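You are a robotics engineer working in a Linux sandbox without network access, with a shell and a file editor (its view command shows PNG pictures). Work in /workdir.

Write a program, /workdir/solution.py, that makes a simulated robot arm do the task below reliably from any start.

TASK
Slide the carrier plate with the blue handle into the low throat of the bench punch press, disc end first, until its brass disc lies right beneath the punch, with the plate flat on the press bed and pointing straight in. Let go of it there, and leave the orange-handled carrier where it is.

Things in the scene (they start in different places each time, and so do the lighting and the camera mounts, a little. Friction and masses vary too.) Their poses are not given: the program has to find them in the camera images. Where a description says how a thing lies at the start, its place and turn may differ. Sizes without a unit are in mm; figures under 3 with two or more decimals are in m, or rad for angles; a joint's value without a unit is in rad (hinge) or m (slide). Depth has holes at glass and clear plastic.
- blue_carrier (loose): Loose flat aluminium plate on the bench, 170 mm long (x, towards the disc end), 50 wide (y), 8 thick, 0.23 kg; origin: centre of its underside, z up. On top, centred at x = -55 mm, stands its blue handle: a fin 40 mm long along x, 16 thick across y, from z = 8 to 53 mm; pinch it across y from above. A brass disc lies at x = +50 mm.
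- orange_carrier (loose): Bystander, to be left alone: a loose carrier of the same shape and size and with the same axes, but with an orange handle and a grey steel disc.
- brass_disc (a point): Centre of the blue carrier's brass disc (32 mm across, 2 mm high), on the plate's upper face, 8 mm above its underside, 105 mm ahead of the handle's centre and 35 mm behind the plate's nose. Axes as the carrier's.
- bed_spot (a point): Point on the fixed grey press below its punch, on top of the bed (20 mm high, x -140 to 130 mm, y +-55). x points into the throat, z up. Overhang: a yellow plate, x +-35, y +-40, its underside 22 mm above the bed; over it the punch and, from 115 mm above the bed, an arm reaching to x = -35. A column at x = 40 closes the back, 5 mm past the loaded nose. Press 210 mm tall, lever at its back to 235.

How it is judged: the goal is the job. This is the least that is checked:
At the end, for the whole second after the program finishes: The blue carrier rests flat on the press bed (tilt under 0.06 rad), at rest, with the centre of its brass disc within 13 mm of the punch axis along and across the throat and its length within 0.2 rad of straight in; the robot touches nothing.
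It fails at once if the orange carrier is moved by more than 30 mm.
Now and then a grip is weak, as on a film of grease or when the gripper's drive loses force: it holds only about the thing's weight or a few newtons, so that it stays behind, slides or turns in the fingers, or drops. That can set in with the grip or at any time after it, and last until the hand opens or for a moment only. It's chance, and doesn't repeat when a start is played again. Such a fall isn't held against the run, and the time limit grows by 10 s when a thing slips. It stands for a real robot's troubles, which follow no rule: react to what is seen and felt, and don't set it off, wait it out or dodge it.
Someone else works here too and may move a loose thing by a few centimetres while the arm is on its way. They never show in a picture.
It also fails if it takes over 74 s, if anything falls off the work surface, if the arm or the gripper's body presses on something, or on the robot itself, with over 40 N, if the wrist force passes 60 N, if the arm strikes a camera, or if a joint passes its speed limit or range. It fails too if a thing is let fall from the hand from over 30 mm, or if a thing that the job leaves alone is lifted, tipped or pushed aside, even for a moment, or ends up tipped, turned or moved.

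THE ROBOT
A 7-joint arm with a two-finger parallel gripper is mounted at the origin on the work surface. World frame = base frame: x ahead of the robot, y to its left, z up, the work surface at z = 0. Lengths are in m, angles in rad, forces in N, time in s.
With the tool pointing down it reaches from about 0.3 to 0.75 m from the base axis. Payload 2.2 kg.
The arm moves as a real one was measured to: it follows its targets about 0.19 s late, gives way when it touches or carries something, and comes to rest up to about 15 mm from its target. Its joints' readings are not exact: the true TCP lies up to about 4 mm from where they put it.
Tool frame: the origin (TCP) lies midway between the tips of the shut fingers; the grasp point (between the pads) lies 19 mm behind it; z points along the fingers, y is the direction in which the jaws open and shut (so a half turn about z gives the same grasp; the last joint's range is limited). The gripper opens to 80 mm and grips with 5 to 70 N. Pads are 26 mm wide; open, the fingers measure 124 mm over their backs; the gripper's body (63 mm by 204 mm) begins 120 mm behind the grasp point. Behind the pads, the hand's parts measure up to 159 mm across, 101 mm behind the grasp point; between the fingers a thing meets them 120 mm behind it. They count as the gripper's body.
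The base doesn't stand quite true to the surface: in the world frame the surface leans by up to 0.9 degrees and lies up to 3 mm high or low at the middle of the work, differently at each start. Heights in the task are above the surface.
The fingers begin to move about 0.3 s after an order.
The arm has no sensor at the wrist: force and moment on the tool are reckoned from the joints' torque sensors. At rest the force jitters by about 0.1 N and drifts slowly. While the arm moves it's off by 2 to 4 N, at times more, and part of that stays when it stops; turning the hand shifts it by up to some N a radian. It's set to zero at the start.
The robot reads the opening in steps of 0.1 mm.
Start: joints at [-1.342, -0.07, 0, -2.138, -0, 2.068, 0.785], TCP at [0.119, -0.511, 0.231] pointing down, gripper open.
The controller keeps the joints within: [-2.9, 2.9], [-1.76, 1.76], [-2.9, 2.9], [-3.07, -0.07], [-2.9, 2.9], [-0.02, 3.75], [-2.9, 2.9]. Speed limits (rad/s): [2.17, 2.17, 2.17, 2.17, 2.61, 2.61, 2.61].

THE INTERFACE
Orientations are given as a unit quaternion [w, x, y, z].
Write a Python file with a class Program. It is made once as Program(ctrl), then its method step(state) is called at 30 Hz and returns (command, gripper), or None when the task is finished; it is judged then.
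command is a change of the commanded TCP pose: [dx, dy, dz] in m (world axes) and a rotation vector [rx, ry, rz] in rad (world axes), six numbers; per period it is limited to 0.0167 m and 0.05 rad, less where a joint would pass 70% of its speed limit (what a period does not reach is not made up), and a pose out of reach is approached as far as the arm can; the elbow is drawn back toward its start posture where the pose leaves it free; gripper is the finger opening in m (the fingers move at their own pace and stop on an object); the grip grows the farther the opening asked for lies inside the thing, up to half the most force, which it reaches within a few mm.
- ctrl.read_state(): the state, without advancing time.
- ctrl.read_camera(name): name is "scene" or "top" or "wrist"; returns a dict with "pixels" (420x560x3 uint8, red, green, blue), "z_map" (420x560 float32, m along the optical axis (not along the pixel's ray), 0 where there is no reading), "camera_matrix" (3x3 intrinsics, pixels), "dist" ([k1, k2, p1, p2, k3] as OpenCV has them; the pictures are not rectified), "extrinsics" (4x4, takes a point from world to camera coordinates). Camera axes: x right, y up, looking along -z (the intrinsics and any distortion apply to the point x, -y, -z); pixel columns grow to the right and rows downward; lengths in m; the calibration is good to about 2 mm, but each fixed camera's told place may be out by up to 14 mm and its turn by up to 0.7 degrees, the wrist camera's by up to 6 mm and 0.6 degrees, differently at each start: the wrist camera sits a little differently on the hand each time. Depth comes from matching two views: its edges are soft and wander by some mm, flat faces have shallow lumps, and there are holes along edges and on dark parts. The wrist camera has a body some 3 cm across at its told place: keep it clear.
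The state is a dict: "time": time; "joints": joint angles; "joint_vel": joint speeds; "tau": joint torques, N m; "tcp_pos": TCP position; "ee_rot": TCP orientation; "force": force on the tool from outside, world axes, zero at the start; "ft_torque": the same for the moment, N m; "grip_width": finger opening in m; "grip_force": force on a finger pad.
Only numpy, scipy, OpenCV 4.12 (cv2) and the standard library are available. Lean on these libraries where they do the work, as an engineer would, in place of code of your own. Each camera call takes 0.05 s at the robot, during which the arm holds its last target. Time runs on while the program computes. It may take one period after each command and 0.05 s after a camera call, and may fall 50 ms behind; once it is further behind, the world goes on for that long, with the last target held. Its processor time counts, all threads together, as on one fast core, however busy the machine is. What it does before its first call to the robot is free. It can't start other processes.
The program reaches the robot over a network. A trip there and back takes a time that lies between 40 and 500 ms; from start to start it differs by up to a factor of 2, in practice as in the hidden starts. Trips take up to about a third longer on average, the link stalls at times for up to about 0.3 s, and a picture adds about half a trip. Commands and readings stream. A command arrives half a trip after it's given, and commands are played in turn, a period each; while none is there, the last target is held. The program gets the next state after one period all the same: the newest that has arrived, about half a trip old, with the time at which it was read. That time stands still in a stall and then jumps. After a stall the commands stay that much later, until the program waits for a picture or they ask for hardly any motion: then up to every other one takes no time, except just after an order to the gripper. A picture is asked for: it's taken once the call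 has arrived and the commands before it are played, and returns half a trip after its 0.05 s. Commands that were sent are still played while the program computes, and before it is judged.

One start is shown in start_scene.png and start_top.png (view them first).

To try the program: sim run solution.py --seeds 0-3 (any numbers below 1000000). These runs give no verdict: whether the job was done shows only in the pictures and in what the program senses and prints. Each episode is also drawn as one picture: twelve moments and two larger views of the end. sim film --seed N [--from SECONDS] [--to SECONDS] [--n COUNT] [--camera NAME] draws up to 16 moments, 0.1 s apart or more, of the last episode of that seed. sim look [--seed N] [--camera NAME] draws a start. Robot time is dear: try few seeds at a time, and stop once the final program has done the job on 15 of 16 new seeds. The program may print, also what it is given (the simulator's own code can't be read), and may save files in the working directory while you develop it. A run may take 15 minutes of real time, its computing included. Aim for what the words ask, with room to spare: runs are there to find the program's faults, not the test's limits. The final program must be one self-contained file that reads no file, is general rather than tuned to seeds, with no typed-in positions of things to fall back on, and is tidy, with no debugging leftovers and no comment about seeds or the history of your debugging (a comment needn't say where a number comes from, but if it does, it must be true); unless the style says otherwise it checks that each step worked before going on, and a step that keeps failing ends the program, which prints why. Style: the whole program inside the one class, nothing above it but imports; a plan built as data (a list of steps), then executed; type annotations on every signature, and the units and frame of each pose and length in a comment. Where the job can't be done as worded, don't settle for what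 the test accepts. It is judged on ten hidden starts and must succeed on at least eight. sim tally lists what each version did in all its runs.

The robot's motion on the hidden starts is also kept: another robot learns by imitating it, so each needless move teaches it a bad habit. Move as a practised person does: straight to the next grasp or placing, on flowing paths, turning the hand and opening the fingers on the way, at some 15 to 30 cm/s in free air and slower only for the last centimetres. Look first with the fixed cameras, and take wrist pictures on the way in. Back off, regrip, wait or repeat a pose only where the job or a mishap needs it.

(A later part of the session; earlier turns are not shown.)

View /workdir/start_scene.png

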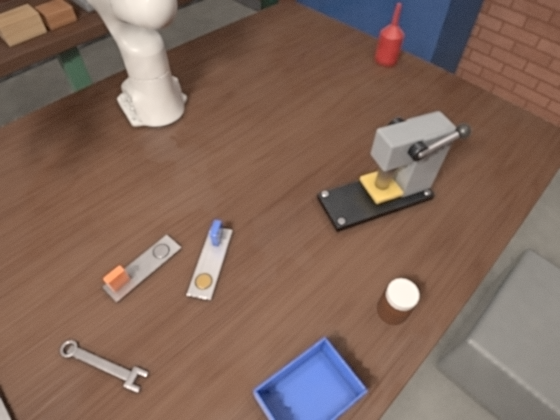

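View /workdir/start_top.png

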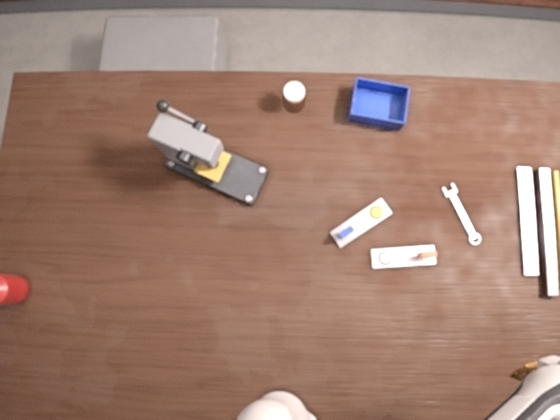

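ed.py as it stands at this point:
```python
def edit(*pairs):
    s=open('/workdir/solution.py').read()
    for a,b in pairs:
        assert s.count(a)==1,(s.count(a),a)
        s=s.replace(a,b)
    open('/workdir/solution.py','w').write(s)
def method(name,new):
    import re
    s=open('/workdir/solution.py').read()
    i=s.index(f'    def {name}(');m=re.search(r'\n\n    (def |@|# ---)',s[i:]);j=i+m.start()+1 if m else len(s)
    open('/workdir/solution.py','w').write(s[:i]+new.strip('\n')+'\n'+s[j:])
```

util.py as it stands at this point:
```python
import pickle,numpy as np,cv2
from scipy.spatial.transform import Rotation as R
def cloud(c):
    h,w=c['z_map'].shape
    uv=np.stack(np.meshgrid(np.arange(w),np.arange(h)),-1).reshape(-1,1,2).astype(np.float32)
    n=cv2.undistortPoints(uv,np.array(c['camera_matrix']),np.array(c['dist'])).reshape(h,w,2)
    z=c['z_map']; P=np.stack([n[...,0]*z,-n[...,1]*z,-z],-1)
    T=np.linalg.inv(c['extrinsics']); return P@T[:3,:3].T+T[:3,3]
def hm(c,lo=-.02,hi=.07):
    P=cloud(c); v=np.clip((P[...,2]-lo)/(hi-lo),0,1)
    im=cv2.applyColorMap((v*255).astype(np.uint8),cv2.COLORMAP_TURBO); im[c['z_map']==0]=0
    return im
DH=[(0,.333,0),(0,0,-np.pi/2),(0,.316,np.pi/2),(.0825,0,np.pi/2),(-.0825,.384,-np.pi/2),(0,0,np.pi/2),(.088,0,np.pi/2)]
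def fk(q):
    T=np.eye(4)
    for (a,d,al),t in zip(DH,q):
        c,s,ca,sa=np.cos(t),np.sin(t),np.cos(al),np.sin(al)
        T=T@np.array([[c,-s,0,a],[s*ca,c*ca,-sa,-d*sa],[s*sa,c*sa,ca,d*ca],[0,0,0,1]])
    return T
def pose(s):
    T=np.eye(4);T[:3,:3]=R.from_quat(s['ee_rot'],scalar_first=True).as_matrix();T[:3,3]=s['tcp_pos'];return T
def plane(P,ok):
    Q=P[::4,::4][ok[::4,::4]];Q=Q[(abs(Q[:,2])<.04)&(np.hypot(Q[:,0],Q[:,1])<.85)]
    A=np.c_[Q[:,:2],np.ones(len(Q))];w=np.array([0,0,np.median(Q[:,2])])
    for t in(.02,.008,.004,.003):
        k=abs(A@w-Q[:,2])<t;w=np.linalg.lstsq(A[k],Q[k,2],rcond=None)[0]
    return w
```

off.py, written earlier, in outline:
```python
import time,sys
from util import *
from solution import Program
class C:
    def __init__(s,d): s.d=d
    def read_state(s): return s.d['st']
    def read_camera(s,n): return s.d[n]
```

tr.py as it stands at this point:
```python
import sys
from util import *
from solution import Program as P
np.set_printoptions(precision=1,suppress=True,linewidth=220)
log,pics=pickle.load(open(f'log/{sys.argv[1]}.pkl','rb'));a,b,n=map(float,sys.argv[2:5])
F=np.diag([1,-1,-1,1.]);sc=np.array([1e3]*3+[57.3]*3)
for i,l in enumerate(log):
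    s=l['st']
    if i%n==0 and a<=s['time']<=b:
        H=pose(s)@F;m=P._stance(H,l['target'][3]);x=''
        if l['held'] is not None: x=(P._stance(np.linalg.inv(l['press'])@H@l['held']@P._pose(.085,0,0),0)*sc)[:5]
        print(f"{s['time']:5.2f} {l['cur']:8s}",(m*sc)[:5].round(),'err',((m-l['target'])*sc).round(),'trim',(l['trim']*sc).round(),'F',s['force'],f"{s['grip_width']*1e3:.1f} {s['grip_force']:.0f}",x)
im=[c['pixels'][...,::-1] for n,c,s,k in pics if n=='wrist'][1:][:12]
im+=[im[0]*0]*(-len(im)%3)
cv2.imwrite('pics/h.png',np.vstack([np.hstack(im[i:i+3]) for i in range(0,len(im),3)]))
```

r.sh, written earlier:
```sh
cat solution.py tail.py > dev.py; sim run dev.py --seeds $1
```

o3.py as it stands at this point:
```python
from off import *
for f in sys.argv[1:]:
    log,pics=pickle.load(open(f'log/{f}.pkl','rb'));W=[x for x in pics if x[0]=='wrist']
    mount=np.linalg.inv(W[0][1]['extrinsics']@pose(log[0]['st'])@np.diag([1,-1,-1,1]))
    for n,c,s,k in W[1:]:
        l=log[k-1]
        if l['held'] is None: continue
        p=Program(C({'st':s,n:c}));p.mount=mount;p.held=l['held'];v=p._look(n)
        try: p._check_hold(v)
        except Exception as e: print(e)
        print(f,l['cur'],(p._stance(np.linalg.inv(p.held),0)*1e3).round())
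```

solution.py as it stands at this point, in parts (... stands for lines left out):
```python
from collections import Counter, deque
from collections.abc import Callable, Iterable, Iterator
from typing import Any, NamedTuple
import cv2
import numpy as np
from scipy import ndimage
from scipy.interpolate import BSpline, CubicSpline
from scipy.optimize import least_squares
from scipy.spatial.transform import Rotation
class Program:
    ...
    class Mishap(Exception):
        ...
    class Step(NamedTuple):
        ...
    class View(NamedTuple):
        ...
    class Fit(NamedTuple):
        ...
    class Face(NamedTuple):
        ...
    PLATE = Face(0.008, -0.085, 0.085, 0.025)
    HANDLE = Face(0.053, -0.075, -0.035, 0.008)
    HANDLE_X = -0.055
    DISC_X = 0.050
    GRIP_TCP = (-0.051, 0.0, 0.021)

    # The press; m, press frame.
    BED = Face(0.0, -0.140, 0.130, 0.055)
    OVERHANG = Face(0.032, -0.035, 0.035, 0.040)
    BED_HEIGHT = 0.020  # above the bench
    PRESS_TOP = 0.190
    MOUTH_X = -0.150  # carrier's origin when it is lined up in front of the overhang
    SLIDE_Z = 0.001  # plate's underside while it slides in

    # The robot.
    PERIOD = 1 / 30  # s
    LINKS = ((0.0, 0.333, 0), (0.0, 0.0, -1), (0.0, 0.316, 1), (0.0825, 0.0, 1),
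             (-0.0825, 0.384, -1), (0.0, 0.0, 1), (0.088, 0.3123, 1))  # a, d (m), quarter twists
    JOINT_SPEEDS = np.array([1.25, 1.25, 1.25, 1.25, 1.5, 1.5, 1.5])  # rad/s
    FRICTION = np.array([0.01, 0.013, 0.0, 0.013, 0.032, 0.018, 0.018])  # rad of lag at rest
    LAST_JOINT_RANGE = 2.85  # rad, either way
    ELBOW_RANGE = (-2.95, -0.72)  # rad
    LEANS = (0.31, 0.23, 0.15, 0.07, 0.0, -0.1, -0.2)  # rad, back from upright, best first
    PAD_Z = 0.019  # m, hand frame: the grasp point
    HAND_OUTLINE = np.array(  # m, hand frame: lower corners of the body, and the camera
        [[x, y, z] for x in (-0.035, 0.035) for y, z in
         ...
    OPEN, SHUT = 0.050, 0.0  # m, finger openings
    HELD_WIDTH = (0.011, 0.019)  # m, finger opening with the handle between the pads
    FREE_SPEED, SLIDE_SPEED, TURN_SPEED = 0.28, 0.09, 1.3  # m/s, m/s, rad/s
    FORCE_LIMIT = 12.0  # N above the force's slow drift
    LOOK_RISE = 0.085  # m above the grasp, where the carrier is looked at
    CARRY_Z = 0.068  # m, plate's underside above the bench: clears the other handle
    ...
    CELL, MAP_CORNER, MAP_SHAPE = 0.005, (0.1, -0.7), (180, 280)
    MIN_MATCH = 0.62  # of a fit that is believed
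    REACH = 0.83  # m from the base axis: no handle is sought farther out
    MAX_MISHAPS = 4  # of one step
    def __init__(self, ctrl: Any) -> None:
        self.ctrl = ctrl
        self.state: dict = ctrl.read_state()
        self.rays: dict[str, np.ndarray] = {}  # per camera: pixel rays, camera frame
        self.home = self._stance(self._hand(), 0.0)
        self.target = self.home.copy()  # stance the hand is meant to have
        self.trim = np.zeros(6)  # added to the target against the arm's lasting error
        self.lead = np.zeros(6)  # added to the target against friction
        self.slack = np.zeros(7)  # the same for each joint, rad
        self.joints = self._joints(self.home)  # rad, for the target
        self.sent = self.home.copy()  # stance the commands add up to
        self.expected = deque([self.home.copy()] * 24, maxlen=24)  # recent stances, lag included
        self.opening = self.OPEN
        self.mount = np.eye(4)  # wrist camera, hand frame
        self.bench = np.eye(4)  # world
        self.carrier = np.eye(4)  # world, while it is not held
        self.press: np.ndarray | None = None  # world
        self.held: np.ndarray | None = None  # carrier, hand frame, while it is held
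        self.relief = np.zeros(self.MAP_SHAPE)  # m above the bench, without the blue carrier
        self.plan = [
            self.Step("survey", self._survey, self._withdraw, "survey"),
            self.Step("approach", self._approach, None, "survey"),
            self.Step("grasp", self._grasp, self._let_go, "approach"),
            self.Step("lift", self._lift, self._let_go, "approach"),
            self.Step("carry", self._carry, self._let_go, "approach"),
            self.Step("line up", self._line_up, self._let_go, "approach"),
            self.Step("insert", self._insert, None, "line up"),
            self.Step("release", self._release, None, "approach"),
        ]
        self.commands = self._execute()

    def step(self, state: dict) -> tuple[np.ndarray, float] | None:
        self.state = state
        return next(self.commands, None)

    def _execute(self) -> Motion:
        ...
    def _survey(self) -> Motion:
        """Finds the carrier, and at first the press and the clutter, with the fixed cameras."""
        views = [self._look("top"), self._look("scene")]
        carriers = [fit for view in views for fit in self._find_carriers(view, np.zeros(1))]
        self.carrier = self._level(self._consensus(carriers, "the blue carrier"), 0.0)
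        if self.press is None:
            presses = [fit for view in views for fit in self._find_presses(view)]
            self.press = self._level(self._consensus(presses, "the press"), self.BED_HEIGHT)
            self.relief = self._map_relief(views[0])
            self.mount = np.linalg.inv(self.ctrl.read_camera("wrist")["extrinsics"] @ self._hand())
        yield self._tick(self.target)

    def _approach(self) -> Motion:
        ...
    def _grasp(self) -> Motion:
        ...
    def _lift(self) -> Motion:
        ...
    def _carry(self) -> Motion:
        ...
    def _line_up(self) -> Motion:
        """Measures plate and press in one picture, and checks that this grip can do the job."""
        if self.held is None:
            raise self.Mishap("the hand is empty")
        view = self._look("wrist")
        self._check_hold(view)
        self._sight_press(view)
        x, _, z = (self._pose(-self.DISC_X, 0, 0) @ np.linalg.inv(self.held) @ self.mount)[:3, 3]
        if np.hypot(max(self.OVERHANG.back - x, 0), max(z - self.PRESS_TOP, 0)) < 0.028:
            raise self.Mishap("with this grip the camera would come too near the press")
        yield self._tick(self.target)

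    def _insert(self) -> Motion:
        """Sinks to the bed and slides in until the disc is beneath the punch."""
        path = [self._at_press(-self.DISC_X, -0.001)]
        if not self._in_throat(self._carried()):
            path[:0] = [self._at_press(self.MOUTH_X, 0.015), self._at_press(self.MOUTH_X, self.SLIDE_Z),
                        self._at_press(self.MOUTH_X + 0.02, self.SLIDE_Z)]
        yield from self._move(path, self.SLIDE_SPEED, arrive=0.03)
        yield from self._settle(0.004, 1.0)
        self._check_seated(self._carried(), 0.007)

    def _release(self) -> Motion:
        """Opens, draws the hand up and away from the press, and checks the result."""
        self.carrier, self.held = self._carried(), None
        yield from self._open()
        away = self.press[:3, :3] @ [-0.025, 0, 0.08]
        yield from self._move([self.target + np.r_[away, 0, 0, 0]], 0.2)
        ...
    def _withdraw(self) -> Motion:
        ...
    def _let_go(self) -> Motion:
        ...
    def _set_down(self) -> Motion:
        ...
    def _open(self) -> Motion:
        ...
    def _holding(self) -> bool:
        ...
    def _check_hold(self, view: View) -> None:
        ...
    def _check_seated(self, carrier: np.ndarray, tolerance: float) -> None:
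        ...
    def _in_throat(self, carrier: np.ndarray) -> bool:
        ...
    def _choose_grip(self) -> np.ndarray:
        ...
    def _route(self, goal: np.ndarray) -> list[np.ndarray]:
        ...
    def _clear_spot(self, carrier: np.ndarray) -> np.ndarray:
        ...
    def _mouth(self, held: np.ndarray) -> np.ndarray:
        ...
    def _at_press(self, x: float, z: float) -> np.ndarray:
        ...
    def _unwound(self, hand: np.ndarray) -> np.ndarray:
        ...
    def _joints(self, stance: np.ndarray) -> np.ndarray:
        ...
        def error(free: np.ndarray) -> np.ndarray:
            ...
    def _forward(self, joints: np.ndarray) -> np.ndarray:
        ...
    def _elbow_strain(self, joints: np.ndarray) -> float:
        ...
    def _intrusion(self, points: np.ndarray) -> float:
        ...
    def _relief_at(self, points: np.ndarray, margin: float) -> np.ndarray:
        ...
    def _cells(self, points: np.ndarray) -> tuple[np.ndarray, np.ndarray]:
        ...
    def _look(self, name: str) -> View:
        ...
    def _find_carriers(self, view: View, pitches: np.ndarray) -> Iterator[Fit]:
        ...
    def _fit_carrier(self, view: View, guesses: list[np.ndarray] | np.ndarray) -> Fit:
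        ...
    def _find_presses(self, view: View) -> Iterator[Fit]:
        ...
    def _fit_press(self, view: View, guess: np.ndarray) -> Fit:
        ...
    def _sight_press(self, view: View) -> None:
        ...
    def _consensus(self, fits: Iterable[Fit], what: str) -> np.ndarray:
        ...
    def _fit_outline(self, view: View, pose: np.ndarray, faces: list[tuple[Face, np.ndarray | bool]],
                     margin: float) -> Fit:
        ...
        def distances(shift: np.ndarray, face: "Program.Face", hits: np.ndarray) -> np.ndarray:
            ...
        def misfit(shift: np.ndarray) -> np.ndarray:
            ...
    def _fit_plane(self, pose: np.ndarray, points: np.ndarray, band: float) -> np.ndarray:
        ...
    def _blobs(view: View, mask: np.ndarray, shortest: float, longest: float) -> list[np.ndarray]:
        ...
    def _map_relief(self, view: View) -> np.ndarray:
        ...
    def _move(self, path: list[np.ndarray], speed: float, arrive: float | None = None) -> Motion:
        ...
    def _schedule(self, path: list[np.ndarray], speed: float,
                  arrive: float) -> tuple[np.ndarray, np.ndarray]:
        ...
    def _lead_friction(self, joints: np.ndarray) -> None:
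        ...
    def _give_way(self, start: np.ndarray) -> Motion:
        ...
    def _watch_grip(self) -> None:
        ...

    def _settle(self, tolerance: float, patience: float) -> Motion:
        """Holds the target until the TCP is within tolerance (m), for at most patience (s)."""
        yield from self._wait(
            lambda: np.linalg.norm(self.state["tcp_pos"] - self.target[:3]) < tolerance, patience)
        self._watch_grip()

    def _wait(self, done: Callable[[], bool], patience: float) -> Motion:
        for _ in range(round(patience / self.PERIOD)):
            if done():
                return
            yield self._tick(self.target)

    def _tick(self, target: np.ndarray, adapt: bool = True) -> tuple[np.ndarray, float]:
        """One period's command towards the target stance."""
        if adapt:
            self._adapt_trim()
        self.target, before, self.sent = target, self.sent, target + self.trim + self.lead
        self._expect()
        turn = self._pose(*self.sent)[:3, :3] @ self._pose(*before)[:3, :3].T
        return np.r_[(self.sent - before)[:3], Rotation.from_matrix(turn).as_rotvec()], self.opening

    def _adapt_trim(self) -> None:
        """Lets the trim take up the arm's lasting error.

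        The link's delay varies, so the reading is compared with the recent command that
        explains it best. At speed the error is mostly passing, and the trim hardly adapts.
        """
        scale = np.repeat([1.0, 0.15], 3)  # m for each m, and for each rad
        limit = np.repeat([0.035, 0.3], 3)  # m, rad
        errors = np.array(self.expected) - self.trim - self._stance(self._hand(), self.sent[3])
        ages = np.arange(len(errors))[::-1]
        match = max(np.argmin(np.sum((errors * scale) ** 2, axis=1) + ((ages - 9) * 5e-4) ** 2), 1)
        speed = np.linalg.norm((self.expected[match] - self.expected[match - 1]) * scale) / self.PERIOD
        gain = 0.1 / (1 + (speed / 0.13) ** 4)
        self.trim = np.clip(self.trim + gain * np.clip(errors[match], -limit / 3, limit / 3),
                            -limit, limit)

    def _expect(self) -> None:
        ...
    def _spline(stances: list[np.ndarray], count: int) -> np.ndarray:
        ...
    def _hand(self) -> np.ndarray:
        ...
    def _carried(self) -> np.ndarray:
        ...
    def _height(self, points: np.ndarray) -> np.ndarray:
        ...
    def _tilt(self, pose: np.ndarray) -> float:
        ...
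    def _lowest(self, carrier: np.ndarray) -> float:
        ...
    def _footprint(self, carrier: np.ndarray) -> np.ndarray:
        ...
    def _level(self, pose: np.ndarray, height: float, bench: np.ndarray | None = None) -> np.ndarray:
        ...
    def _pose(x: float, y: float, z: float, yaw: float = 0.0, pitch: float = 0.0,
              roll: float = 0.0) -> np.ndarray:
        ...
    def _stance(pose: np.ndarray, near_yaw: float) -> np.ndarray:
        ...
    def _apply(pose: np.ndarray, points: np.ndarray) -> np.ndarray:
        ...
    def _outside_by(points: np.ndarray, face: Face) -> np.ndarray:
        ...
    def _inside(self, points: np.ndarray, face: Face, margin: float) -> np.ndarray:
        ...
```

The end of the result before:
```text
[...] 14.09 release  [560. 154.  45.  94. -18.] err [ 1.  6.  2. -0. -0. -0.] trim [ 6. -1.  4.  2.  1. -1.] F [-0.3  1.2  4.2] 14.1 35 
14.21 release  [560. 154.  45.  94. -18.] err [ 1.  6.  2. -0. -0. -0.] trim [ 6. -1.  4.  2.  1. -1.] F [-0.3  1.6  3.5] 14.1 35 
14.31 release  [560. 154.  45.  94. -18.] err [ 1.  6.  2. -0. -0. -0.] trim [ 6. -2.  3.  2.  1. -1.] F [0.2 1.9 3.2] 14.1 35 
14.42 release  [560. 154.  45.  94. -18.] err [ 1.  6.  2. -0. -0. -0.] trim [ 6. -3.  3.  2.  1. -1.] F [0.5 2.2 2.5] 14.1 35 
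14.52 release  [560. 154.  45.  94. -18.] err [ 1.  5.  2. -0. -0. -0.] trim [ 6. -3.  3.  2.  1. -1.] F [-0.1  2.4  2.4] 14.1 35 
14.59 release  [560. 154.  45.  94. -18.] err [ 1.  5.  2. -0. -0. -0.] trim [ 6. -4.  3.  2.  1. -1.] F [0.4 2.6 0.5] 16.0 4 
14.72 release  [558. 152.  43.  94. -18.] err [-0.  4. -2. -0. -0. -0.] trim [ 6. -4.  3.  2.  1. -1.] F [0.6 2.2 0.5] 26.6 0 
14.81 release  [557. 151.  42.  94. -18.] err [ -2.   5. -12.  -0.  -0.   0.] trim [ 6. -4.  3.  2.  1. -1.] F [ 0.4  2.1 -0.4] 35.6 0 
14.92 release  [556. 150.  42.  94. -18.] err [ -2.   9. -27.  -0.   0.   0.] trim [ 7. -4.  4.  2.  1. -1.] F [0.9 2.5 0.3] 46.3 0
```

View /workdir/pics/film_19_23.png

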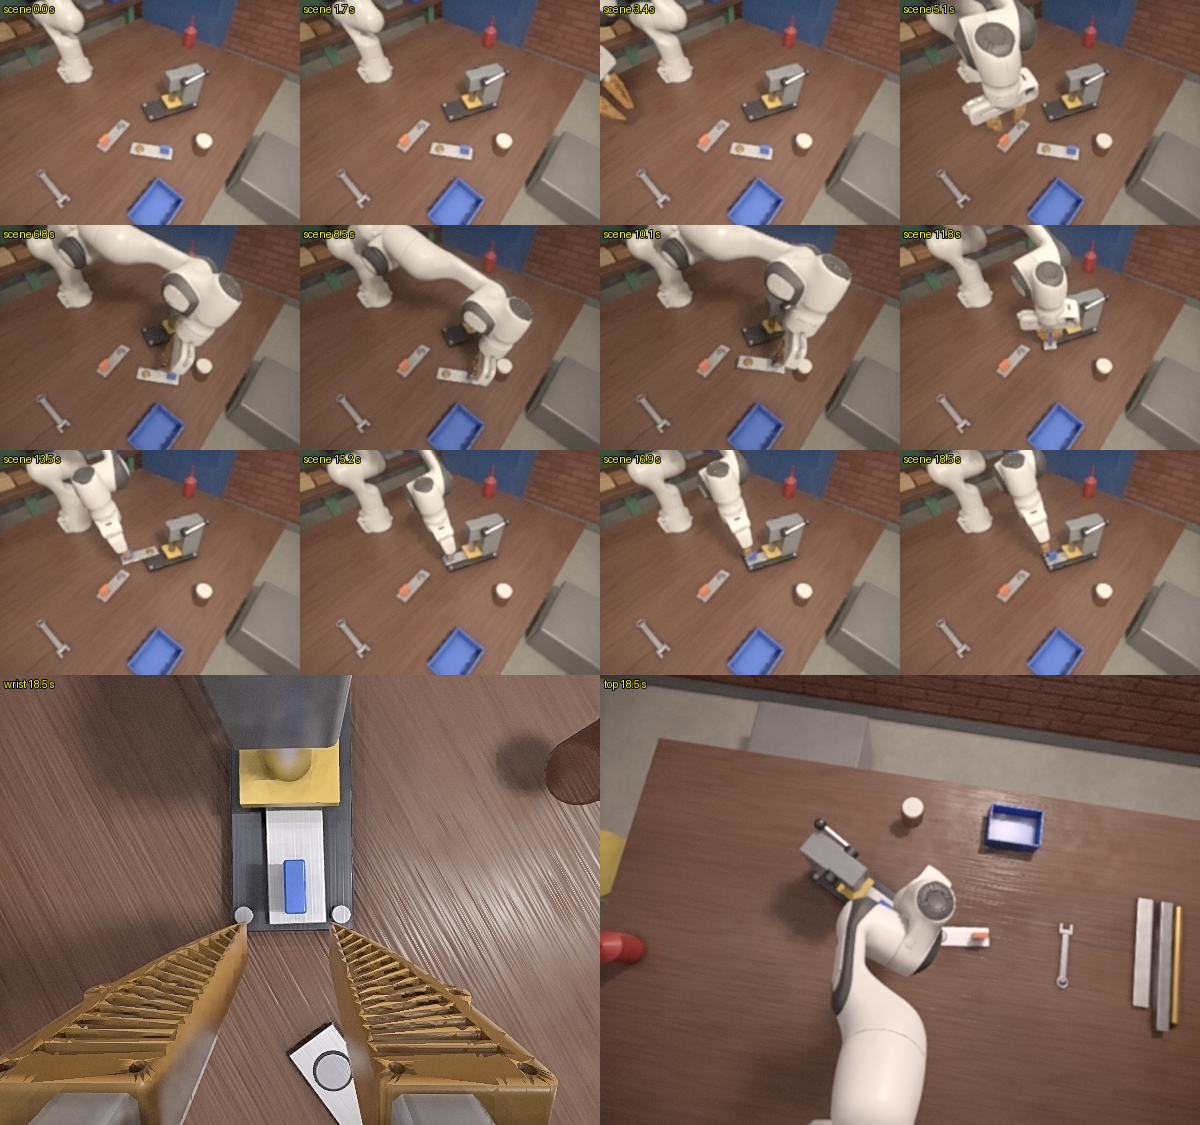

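```bash
cd /workdir; python3 - <<'E'
from ed import *
edit(('FRICTION = np.array([0.01, 0.013, 0.0, 0.013, 0.032, 0.018, 0.018])  # rad of lag at rest','FRICTION = np.array([0.007, 0.007, 0.0, 0.007, 0.022, 0.011, 0.012])  # rad, see _lead_friction'),
('SLIDE_Z = 0.001  # plate\'s underside while it slides in','SLIDE_Z = -0.001  # aim for the plate\'s underside, so that it rests lightly on the bed'),
('MOUTH_X = -0.150','MOUTH_X = -0.153'),
('''    def _wait(self, done: Callable[[], bool], patience: float) -> Motion:
''','''    def _wait(self, done: Callable[[], bool], patience: float, adapt: bool = False) -> Motion:
'''),
('''                return
            yield self._tick(self.target)
''','''                return
            yield self._tick(self.target, adapt)
'''),
('< tolerance, patience)','< tolerance, patience, True)'),
('gain = 0.1 / (1 + (speed / 0.13) ** 4)','gain = 0.08 / (1 + (speed / 0.1) ** 2)'),
('''        self.state = state
        return next''','''        self.fresh, self.state = state["time"] > self.state["time"], state
        return next'''),
('''        if adapt:
            self._adapt''','''        if adapt and self.fresh:
            self._adapt'''),
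('''        self.rays: dict''','''        self.fresh = True  # false while the link stalls
        self.rays: dict'''))
method('_insert','''
    def _insert(self) -> Motion:
        """Sinks to the bed and slides in until the disc is beneath the punch."""
        path = [self._at_press(-self.DISC_X, self.SLIDE_Z)]
        if not self._in_throat(self._carried()):
            x = min((np.linalg.inv(self.press) @ self._carried())[0, 3], self.MOUTH_X + 0.01)
            path[:0] = [self._at_press(x, 0.018), self._at_press(x, 0.001), self._at_press(x + 0.02, 0.0)]
        yield from self._move(path, self.SLIDE_SPEED, arrive=0.02)
        yield from self._settle(0.005, 1.0)
        self._check_seated(self._carried(), 0.008)
''')
E
cat > sm.py <<'E'
import sys
from util import *
from solution import Program as P
np.set_printoptions(precision=1,suppress=True,linewidth=220)
F=np.diag([1,-1,-1,1.])
for f in sys.argv[1:]:
    log,pics=pickle.load(open(f'log/{f}.pkl','rb'))
    N=np.array([P._stance(np.linalg.inv(l['press'])@pose(l['st'])@F@l['held']@P._pose(.085,0,0),0)[:3] for l in log if l['cur']=='insert' and l['held'] is not None])*1e3
    N=N[N[:,0]>-38]
    g=[l for l in log if l['cur']=='grasp'][-1];e=np.linalg.inv(g['carrier'])@np.r_[g['st']['tcp_pos'],1]
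    Fz=np.array([l['st']['force'] for l in log]);r=Fz[0];mx=0
    for x in Fz: mx=max(mx,np.linalg.norm(x-r));r=r+.025*(x-r)
    print(f,'nose z',N[:,2].min().round(1),N[:,2].max().round(1),'y',abs(N[:,1]).max().round(1),'grasp err',(e[:3]-P.GRIP_TCP)*1e3,'maxdF',round(mx,1),'trim',abs(np.array([l['trim'] for l in log])).max(0)*1e3)
E
sh r.sh 4-9 | tee out.txt | grep -v drawn; python3 sm.py $(grep -o 'log .....' out.txt | cut -c5-)
```

```text
seed 4: ran (16.32 s, 0.51 s of it while the program computed)
  peaks (forces smoothed over 0.04 s; joint_speed as a share of its limit): {'wrist_N': 3.72, 'joint_speed': 0.45}
  printed:
      hold lift [ -51.    0.   22.   -1. -322.    5.]
      hold line up [ -51.    0.   22.   -3. -323.    3.]
      seated [-2.   4.9  1.2 13.2 -3.7 -3.4]
      seated [-2.2  0.1  0.3 10.5 -7.4  1.9]
    Done: the brass disc lies beneath the punch.
      log e1054 survey@0.0 approach@1.6 grasp@4.8 lift@6.9 carry@8.1 line up@10.0 insert@10.5 release@12.9
seed 5: ran (14.87 s, 0.53 s of it while the program computed)
  peaks (forces smoothed over 0.04 s; joint_speed as a share of its limit): {'wrist_N': 4.12, 'joint_speed': 0.48}
  printed:
      hold lift [ -52.    2.   20.    2. -329.    6.]
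      hold line up [ -52.    1.   20.    5. -329.    6.]
      seated [-3.5  1.9  1.6 -1.1 -3.4  0.6]
      seated [-4.8 -2.8  0.4 -8.2 -6.1 -1.9]
    Done: the brass disc lies beneath the punch.
      log 137dc survey@0.0 approach@1.5 grasp@4.2 lift@6.3 carry@7.3 line up@8.8 insert@9.3 release@11.7
seed 6: ran (13.32 s, 0.55 s of it while the program computed)
  peaks (forces smoothed over 0.04 s; joint_speed as a share of its limit): {'wrist_N': 3.8, 'joint_speed': 0.35}
  printed:
      hold lift [ -53.    2.   23.   -4. -329.   -2.]
      hold line up [ -53.    2.   23.   -4. -328.   -1.]
      seated [ -2.6   0.4   2.8  -1.8 -13.7   2.5]
      seated [-3.4 -1.3  0.2  1.6 -6.   2.4]
    Done: the brass disc lies beneath the punch.
      log 705d6 survey@0.0 approach@0.9 grasp@3.5 lift@5.4 carry@6.4 line up@7.7 insert@8.0 release@10.2
seed 7: ran (16.84 s, 0.51 s of it while the program computed)
  peaks (forces smoothed over 0.04 s; joint_speed as a share of its limit): {'wrist_N': 3.03, 'joint_speed': 0.58}
  printed:
      hold lift [ -40.   -1.   24.  -10. -341.    2.]
      hold line up [ -40.   -1.   24.   -5. -342.   -0.]
      seated [ -3.1   3.8   0.2  40.3  18.8 -17. ]
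      seated [-0.1 -0.3  0.2 33.5 -4.4  2.7]
    Done: the brass disc lies beneath the punch.
      log 9d754 survey@0.0 approach@1.3 grasp@4.3 lift@6.3 carry@7.3 line up@10.2 insert@10.7 release@13.2
seed 8: ran (15.46 s, 0.56 s of it while the program computed)
  peaks (forces smoothed over 0.04 s; joint_speed as a share of its limit): {'wrist_N': 3.36, 'joint_speed': 0.47}; upsets: ['blue_carrier was moved 16 mm at 4.4 s']
  printed:
      hold lift [ -52.   -2.   18.   26. -320.    4.]
      hold line up [ -52.   -2.   18.   27. -320.    3.]
      seated [-2.4 -3.6  1.2  1.9 -1.9 -3.7]
      seated [ -3.3  -5.7   0.2 -16.2  -6.1   0.2]
    Done: the brass disc lies beneath the punch.
      log 8ce79 survey@0.0 approach@1.3 grasp@5.0 lift@7.0 carry@8.1 line up@9.1 insert@9.5 release@12.0
seed 9: ran (14.26 s, 0.53 s of it while the program computed)
  peaks (forces smoothed over 0.04 s; joint_speed as a share of its limit): {'wrist_N': 4.19, 'joint_speed': 0.49}; upsets: ['blue_carrier was moved 22 mm at 3.3 s']
  printed:
      hold lift [ -51.    3.   23.  -14. -244.    6.]
      hold line up [ -51.    3.   23.  -17. -243.    7.]
      seated [ -3.2  -0.1   3.1 -10.3  -8.3   1.6]
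      seated [-2.7  0.6  0.2  7.5 -4.4 -3.2]
    Done: the brass disc lies beneath the punch.
      log 91084 survey@0.0 approach@1.1 grasp@3.8 lift@5.9 carry@6.9 line up@8.5 insert@8.9 release@11.1
6 run
e1054 nose z 1.2 4.6 y 10.9 grasp err [0.5 1.8 1.3] maxdF 7.2 trim [ 7.3 12.2  6.3 21.5 23.2 15.7]
137dc nose z 1.4 2.5 y 6.0 grasp err [ 0.2  3.7 -0.8] maxdF 6.6 trim [ 9.1 10.8  5.3 15.8 23.8 11.1]
705d6 nose z 2.7 6.7 y 0.6 grasp err [-2.3 -1.2  2.1] maxdF 6.4 trim [ 5.8  5.6  7.3  9.6 13.1  7. ]
9d754 nose z -0.1 9.9 y 6.2 grasp err [ 8.6 -2.9  3.3] maxdF 5.7 trim [ 6.   5.3  7.5 34.8 15.8  8.6]
8ce79 nose z 0.8 1.3 y 5.6 grasp err [-0.6  4.  -2.9] maxdF 6.2 trim [ 3.6  7.6  5.8 11.2 13.3 13.9]
91084 nose z 1.5 5.8 y 1.1 grasp err [-0.7  0.2  1.5] maxdF 7.0 trim [ 6.5  5.4  9.4 29.3 10.6 14.8]
```

```bash
cd /workdir; python3 - <<'E'
from off import *
for f in 'e1054 137dc 705d6 9d754 8ce79 91084 daa5b'.split():
    log,pics=pickle.load(open(f'log/{f}.pkl','rb'));Q=np.array([l['st']['joints'] for l in log]);print(f,Q.min(0),Q.max(0))
E
python3 tr.py 9d754 4 13.5 6
cat > slip.py <<'E'

_Logged = Program
class Program(_Logged):
    def step(s, st):
        r = super().step(st)
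        if r is None: return r
        if not hasattr(s, 'n'): s.n = 0; s.mode = 0; s.zero = 0
        if s.mode == 0 and s.cur == STEP:
            s.n += 1
            if s.n > AFTER: s.mode = 1; s.n = 0; print('  INJECT', st['time'])
        if s.mode == 1:
            s.n += 1
            s.zero = s.zero + 1 if st['grip_force'] < .05 else 0
            if s.n == 25: print('  weak force', st['grip_force'], st['grip_width'])
            if r[1] > 0.01 or s.n > LAST or s.zero > 2: s.mode = 2
            else: return r[0], WIDTH
        return r
E
cat > s.sh <<'E'
(cat solution.py tail.py; echo "STEP,AFTER,LAST,WIDTH='$2',$3,$4,$5"; cat slip.py) > dev.py; sim run dev.py --seeds $1
E
sh s.sh 5 lift 0 9999 0.0156
```

```text
e1054 [-1.342 -0.13  -0.    -2.446 -0.     2.042 -1.287] [ 0.104  0.685  0.332 -1.569  0.498  2.771  0.785]
137dc [-1.342 -0.115  0.    -2.432 -0.     2.068 -1.329] [-0.243  0.509  0.33  -1.917  0.551  2.639  0.785]
705d6 [-1.342 -0.401 -0.    -2.772 -0.     2.068 -0.939] [ 0.097  0.193  0.149 -2.138  0.793  2.863  0.785]
9d754 [-1.342 -0.33  -0.763 -2.854 -0.607  2.068 -0.859] [ 0.899  0.52   0.478 -1.929  0.828  2.976  2.426]
8ce79 [-1.342 -0.16  -0.    -2.403 -0.     1.875 -1.875] [-0.2    0.64   0.212 -1.636  0.477  2.497  0.785]
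91084 [-1.342 -0.621 -0.    -2.97  -0.     2.068 -0.94 ] [ 0.003  0.492  0.346 -1.875  0.477  3.052  0.785]
daa5b [-1.342 -0.371 -0.206 -2.653 -0.531  2.068 -1.224] [ 0.227  0.457  0.732 -1.954  0.532  2.9    2.878]
 4.41 grasp    [ 619. -175.  100.  -80.  -17.] err [-7.  7. -4.  1.  0. -0.] trim [ 1. -2.  0. -1. -0.  0.] F [-1.4  0.5  0.7] 50.0 0 
 4.61 grasp    [ 620. -178.  102.  -80.  -17.] err [-10.   6.  16.   0.   0.  -1.] trim [ 1. -4.  2. -1. -0.  0.] F [-0.5  2.   0.1] 50.0 0 
 4.81 grasp    [ 620. -180.  102.  -80.  -18.] err [-12.   4.  48.  -0.  -0.  -1.] trim [ 2. -5.  3. -1. -0.  0.] F [-0.5  2.5  1.6] 50.0 0 
 5.00 grasp    [ 623. -189.   95.  -81.  -18.] err [-9. -4. 63. -1. -1. -1.] trim [ 2. -4.  3. -1. -0.  0.] F [-0.2  1.1  3.9] 50.0 0 
 5.20 grasp    [ 625. -194.   67.  -81.  -17.] err [ -7. -10.  42.  -1.  -0.  -0.] trim [ 3. -2.  3. -1. -0.  0.] F [-1.3  0.2  1.8] 50.0 0 
 5.35 grasp    [ 625. -193.   44.  -80.  -17.] err [-7. -8. 20. -0.  0. -0.] trim [ 3. -1.  3. -1. -0.  0.] F [-0.8 -1.   1.3] 50.0 0 
 5.60 grasp    [ 626. -189.   26.  -80.  -17.] err [-6. -5.  2. -0.  0. -0.] trim [ 3. -1.  3. -1. -0.  0.] F [-1.7  0.9  0.2] 50.0 0 
 5.80 grasp    [ 628. -190.   26.  -80.  -18.] err [-4. -5.  2.  0. -0. -0.] trim [ 3. -1.  3. -1. -0.  0.] F [-0.8  1.3  0.2] 50.0 0 
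 6.00 grasp    [ 630. -192.   27.  -80.  -18.] err [-2. -8.  3.  0. -1. -0.] trim [ 3. -1.  3. -1. -0.  0.] F [-0.7  1.8 -0.1] 42.3 0 
 6.19 grasp    [ 630. -193.   27.  -80.  -19.] err [-2. -9.  3.  0. -1. -0.] trim [ 3. -1.  3. -1. -0.  0.] F [-1.   2.2 -0.2] 23.5 0 
 6.41 lift     [ 631. -193.   27.  -80.  -19.] err [-1. -9. -4. -0. -1. -0.] trim [ 3.  1.  2. -1.  0.  0.] F [-1.9  1.8  1.7] 14.0 35 [-486.  -400.3  -14.9 -145.1    0.4]
 6.61 lift     [ 631. -193.   27.  -80.  -19.] err [ -1.  -9. -37.  -0.  -1.  -0.] trim [ 4.  4.  1. -1.  1.  0.] F [-1.3  1.6  3.2] 14.0 35 [-486.2 -400.   -14.9 -145.4    0.4]
 6.79 lift     [ 632. -192.   28.  -81.  -18.] err [  0.  -7. -62.  -1.   0.   0.] trim [ 3.  5.  1. -0.  1.  0.] F [-0.7 -0.2 -1. ] 14.0 35 [-484.6 -399.5  -14.8 -145.7    0.6]
 7.46 carry    [ 637. -174.   90.  -80.  -18.] err [ 7.  8. -2. -1.  1.  1.] trim [ 2.  4.  0. -0.  1.  0.] F [ 0.2  1.8 -1.8] 14.0 35 [-455.7 -393.3   41.7 -144.8    1.8]
 7.61 carry    [ 636. -175.   90.  -80.  -18.] err [ 27. -21.  -3.  -3.   1.   1.] trim [ 1.  0.  0. -0.  0.  0.] F [ 0.   1.4 -1.2] 14.0 35 [-456.9 -392.6   41.1 -144.8    1.8]
 7.88 carry    [ 632. -174.   86.  -80.  -18.] err [ 57. -64.  -7. -14.   1.   0.] trim [ 0. -1.  1.  0.  0.  0.] F [ 1.7 -0.6  0.4] 14.0 35 [-457.3 -388.4   37.6 -144.7    1.9]
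 8.06 carry    [ 624. -157.   82.  -78.  -18.] err [ 76. -84. -11. -27.   2.   0.] trim [-0. -2.  2.  0.  0.  0.] F [ 2.9 -3.3 -2.4] 14.0 35 [-443.1 -377.3   33.7 -142.6    1.7]
 8.28 carry    [ 601. -116.   81.  -68.  -18.] err [ 77. -73. -13. -32.   1.  -0.] trim [-1. -2.  3. -0.  0.  0.] F [ 1.4 -1.3 -3.6] 14.0 35 [-400.7 -355.6   33.9 -132.7    1.1]
 8.45 carry    [576. -81.  83. -56. -19.] err [ 70. -63. -12. -34.   1.  -0.] trim [-2. -3.  3. -0.  0.  0.] F [ 0.7 -0.5 -2.8] 14.0 35 [-358.7 -332.8   35.9 -120.9    1. ]
 8.64 carry    [547. -51.  85. -42. -19.] err [ 54. -51.  -9. -31.   1.  -0.] trim [-2. -3.  4. -0.  0.  0.] F [-0.5 -0.5 -3. ] 14.0 35 [-316.4 -306.4   38.5 -107.     0.9]
 8.87 carry    [517. -24.  86. -27. -18.] err [ 36. -38.  -8. -25.   1.   0.] trim [-3. -4.  4. -0. -0.  0.] F [ 0.   0.1 -3.2] 14.0 35 [-270.8 -273.4   39.6  -91.9    1.1]
 9.06 carry    [499.  -6.  88. -16. -19.] err [ 27. -32.  -7. -22.   2.   0.] trim [-3. -4.  5. -0. -0.  0.] F [-0.3  1.5 -3. ] 14.0 35 [-238.2 -247.6   41.4  -80.8    1. ]
 9.28 carry    [485.   8.  90.  -6. -19.] err [ 21. -30.  -5. -20.   1.   0.] trim [-2. -4.  6. -0. -0.  0.] F [-1.9 -1.  -2.9] 14.0 35 [-210.5 -223.4   43.7  -70.7    0.8]
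 9.47 carry    [475.  18.  91.   2. -19.] err [ 21. -33.  -4. -21.   1.   0.] trim [-2. -4.  6. -0. -0.  0.] F [-2.2 -0.4 -0.7] 14.0 35 [-189.6 -203.    45.1  -62.6    0.7]
 9.66 carry    [464.  28.  91.  10. -19.] err [ 22. -38.  -5. -24.   2.   0.] trim [-2. -3.  6. -0. -1.  0.] F [-1.6 -0.6  0.1] 14.0 35 [-170.2 -180.1   44.3  -54.8    0.8]
 9.86 carry    [454.  40.  90.  19. -19.] err [ 26. -45.  -6. -30.   1.   0.] trim [-1. -3.  7. -0. -1.  0.] F [-1.3 -1.4 -0.9] 14.0 35 [-149.2 -154.3   44.1  -46.1    0.5]
10.07 carry    [444.  54.  91.  30. -19.] err [ 28. -46.  -5. -32.   1.  -0.] trim [-1. -2.  7. -0. -1.  0.] F [-1.1 -1.7 -1.7] 14.0 35 [-124.9 -121.5   45.7  -35.2    0.3]
10.23 carry    [436.  69.  94.  41. -20.] err [ 23. -36.  -2. -24.   1.  -0.] trim [-0. -2.  8. -0. -1.  0.] F [-2.  -0.3 -3.9] 14.0 35 [-102.9  -86.5   49.7  -24.2   -0.1]
10.84 insert   [412.  98.  98.  64. -21.] err [-2. -5.  7. -2. -0. -0.] trim [ 1. -1.  7. -1. -1.  0.] F [-2.6 -2.6 -1.7] 14.0 35 [-69.    2.6  51.7  -2.9  -0.6]
11.04 insert   [412.  98.  98.  64. -21.] err [-6.  0. 22. -2. -1. -0.] trim [ 1.  0.  6. -1. -1.  0.] F [-2.4 -2.1 -2. ] 14.0 35 [-68.8   3.2  51.9  -2.7  -0.7]
11.24 insert   [412. 100.  97.  64. -21.] err [-9.  5. 39. -3. -1.  0.] trim [ 1.  1.  6. -0. -1.  0.] F [-2.1 -1.9 -1.1] 14.0 35 [-67.6   4.1  52.5  -2.7  -1.3]
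11.37 insert   [412.  99.  93.  64. -22.] err [-13.  -6.  45.  -3.  -2.   1.] trim [ 2.  1.  6. -0. -0.  0.] F [-1.9 -2.3 -0.2] 14.0 35 [-68.3   3.9  49.3  -2.6  -1.8]
11.63 insert   [414.  96.  73.  64. -22.] err [-18. -25.  25.  -2.  -2.   1.] trim [ 2.  1.  6. -0. -0.  0.] F [-1.6 -3.4  0.2] 14.0 35 [-69.4   2.8  30.4  -1.8  -2.2]
11.82 insert   [416.  96.  62.  65. -21.] err [-24. -42.  14.  -1.  -1.   1.] trim [ 3.  1.  6.  0.  0. -0.] F [-3.  -1.5 -0.9] 14.0 35 [-69.7   3.3  15.9  -1.   -0.9]
12.05 insert   [420. 105.  57.  65. -21.] err [-27. -49.   9.  -2.  -1.   1.] trim [ 3.  1.  6.  0.  0. -0.] F [-3.7 -3.5 -2.3] 14.0 35 [-59.6   2.7  11.4  -1.3  -1.2]
12.24 insert   [427. 121.  56.  65. -21.] err [-27. -50.   8.  -2.  -1.   1.] trim [ 4.  1.  5.  1.  0. -0.] F [-2.1 -3.  -2.2] 14.0 35 [-42.4   2.   10.2  -1.3  -1. ]
12.44 insert   [435. 139.  56.  66. -21.] err [-24. -44.   8.  -0.  -1.   0.] trim [ 5.  0.  4.  1.  0. -0.] F [-5.2 -2.5 -1.9] 14.0 35 [-22.6   4.6   9.3  -0.2  -0.6]
12.64 insert   [442. 155.  56.  67. -20.] err [-19. -35.   8.   1.  -0.  -0.] trim [ 5.  0.  2.  0.  0. -0.] F [-3.4 -0.6 -1.1] 14.0 35 [-5.8  4.9  7.8  0.5 -0.2]
12.84 insert   [450. 169.  55.  68. -20.] err [-12. -21.   7.   2.   0.  -1.] trim [ 6.  0.  1.  0.  0. -0.] F [-3.2 -1.2 -1.8] 14.0 35 [10.3  5.5  5.8  1.4  0.3]
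13.04 insert   [456. 182.  53.  69. -19.] err [-6. -9.  5.  2.  1. -1.] trim [ 6. -0.  0. -0.  0. -0.] F [-4.5 -1.4 -1. ] 14.0 35 [24.   6.2  2.4  2.1  0.8]
13.25 release  [460. 189.  51.  69. -19.] err [-2. -2.  3.  3.  1. -1.] trim [ 6. -0. -0. -1. -0.  0.] F [-4.2 -2.2  0.1] 14.0 35 
13.43 release  [463. 190.  50.  69. -19.] err [ 1. -0.  2.  3.  1. -1.] trim [ 6. -0. -0. -1. -0.  0.] F [-4.5 -2.6  0.8] 14.0 35 
seed 5: ran (15.02 s, 0.54 s of it while the program computed)
  peaks (forces smoothed over 0.04 s; joint_speed as a share of its limit): {'wrist_N': 3.95, 'joint_speed': 0.48}
  printed:
      INJECT 6.1917
      hold lift [ -50.    1.   20.    6. -347.   -1.]
      weak force 5.5077798664569855 0.015694
      hold line up [ -51.    2.   20.    5. -346.    1.]
      seated [-3.8  2.1  1.4  0.6 -1.7 -0.2]
      seated [ -5.9  -2.3   0.3 -11.   -6.3  -0.2]
    Done: the brass disc lies beneath the punch.
      log ac6a8 survey@0.0 approach@1.4 grasp@4.1 lift@6.2 carry@7.2 line up@8.8 insert@9.2 release@11.7
seed 5 drawn, picture: /workdir/pics/film_26_5.png
1 run
```

```bash
cd /workdir; python3 - <<'E'
from ed import *
edit(('path = [self._at_press(-self.DISC_X, self.SLIDE_Z)]','path = [self._at_press(0.002 - self.DISC_X, self.SLIDE_Z)]  # the arm stops a little short'))
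E
sh s.sh 5 lift 0 9999 0.01588; sh s.sh 7 carry 25 9999 0.01592
```

```text
seed 5: ran (30.37 s, 1.02 s of it while the program computed)
  peaks (forces smoothed over 0.04 s; joint_speed as a share of its limit): {'wrist_N': 7.39, 'joint_speed': 0.48}
  printed:
      INJECT 6.1917
      hold lift [ -51.    2.   25.   -4. -735.   -4.]
    7.2 s, lift: the carrier sits badly in the fingers: tilt 0.43 rad, 0.000 m along and 0.004 m up the handle
      weak force 1.55984066426754 0.015960000000000002
      hold lift [ -49.    1.   14.   -4. -326.   10.]
      hold line up [ -47.    2.   17.    0. -472.    3.]
    16.2 s, line up: the carrier sits badly in the fingers: tilt 0.15 rad, 0.004 m along and -0.004 m up the handle
      hold lift [ -51.    1.   21.    5. -314.    6.]
      hold line up [ -51.    1.   21.    4. -313.    4.]
      seated [-1.5  1.1  1.9 -4.  -6.4  2.7]
      seated [ -1.   -2.7   0.6 -13.6 -10.9  -1.1]
    Done: the brass disc lies beneath the punch.
      log 5825c survey@0.0 approach@1.4 grasp@4.1 lift@6.2 approach@10.6 grasp@11.2 lift@13.2 carry@14.2 line up@15.8 approach@20.0 grasp@20.5 lift@22.5 carry@23.6 line up@24.3 insert@24.7 release@27.1
seed 5 drawn, picture: /workdir/pics/film_27_5.png
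1 run
seed 7: ran (22.19 s, 0.68 s of it while the program computed)
  peaks (forces smoothed over 0.04 s; joint_speed as a share of its limit): {'wrist_N': 11.12, 'joint_speed': 0.7}
  printed:
      hold lift [ -40.   -1.   25.   -7. -341.    1.]
      INJECT 8.2417
      weak force 0.9273963142186403 0.015960000000000002
      hold line up [ -39.    3.   40.  -29. -876.  226.]
    10.6 s, line up: the carrier sits badly in the fingers: tilt 0.57 rad, 0.012 m along and 0.019 m up the handle
    10.7 s, setting down: the carrier slipped out of the fingers
      hold lift [ -54.   -1.   25.    3. -322.   10.]
      hold line up [ -54.   -1.   25.    1. -321.   10.]
      seated [ -2.2   1.9   0.2  27.   13.3 -10.3]
      seated [-2.1 -3.5  0.5 -9.5 -9.8 -0.1]
    Done: the brass disc lies beneath the punch.
      log 6f030 survey@0.0 approach@1.3 grasp@4.2 lift@6.3 carry@7.3 line up@10.2 approach@10.8 grasp@11.9 lift@14.0 carry@15.2 line up@16.2 insert@16.7 release@19.0
seed 7 drawn, picture: /workdir/pics/film_28_7.png
1 run
```

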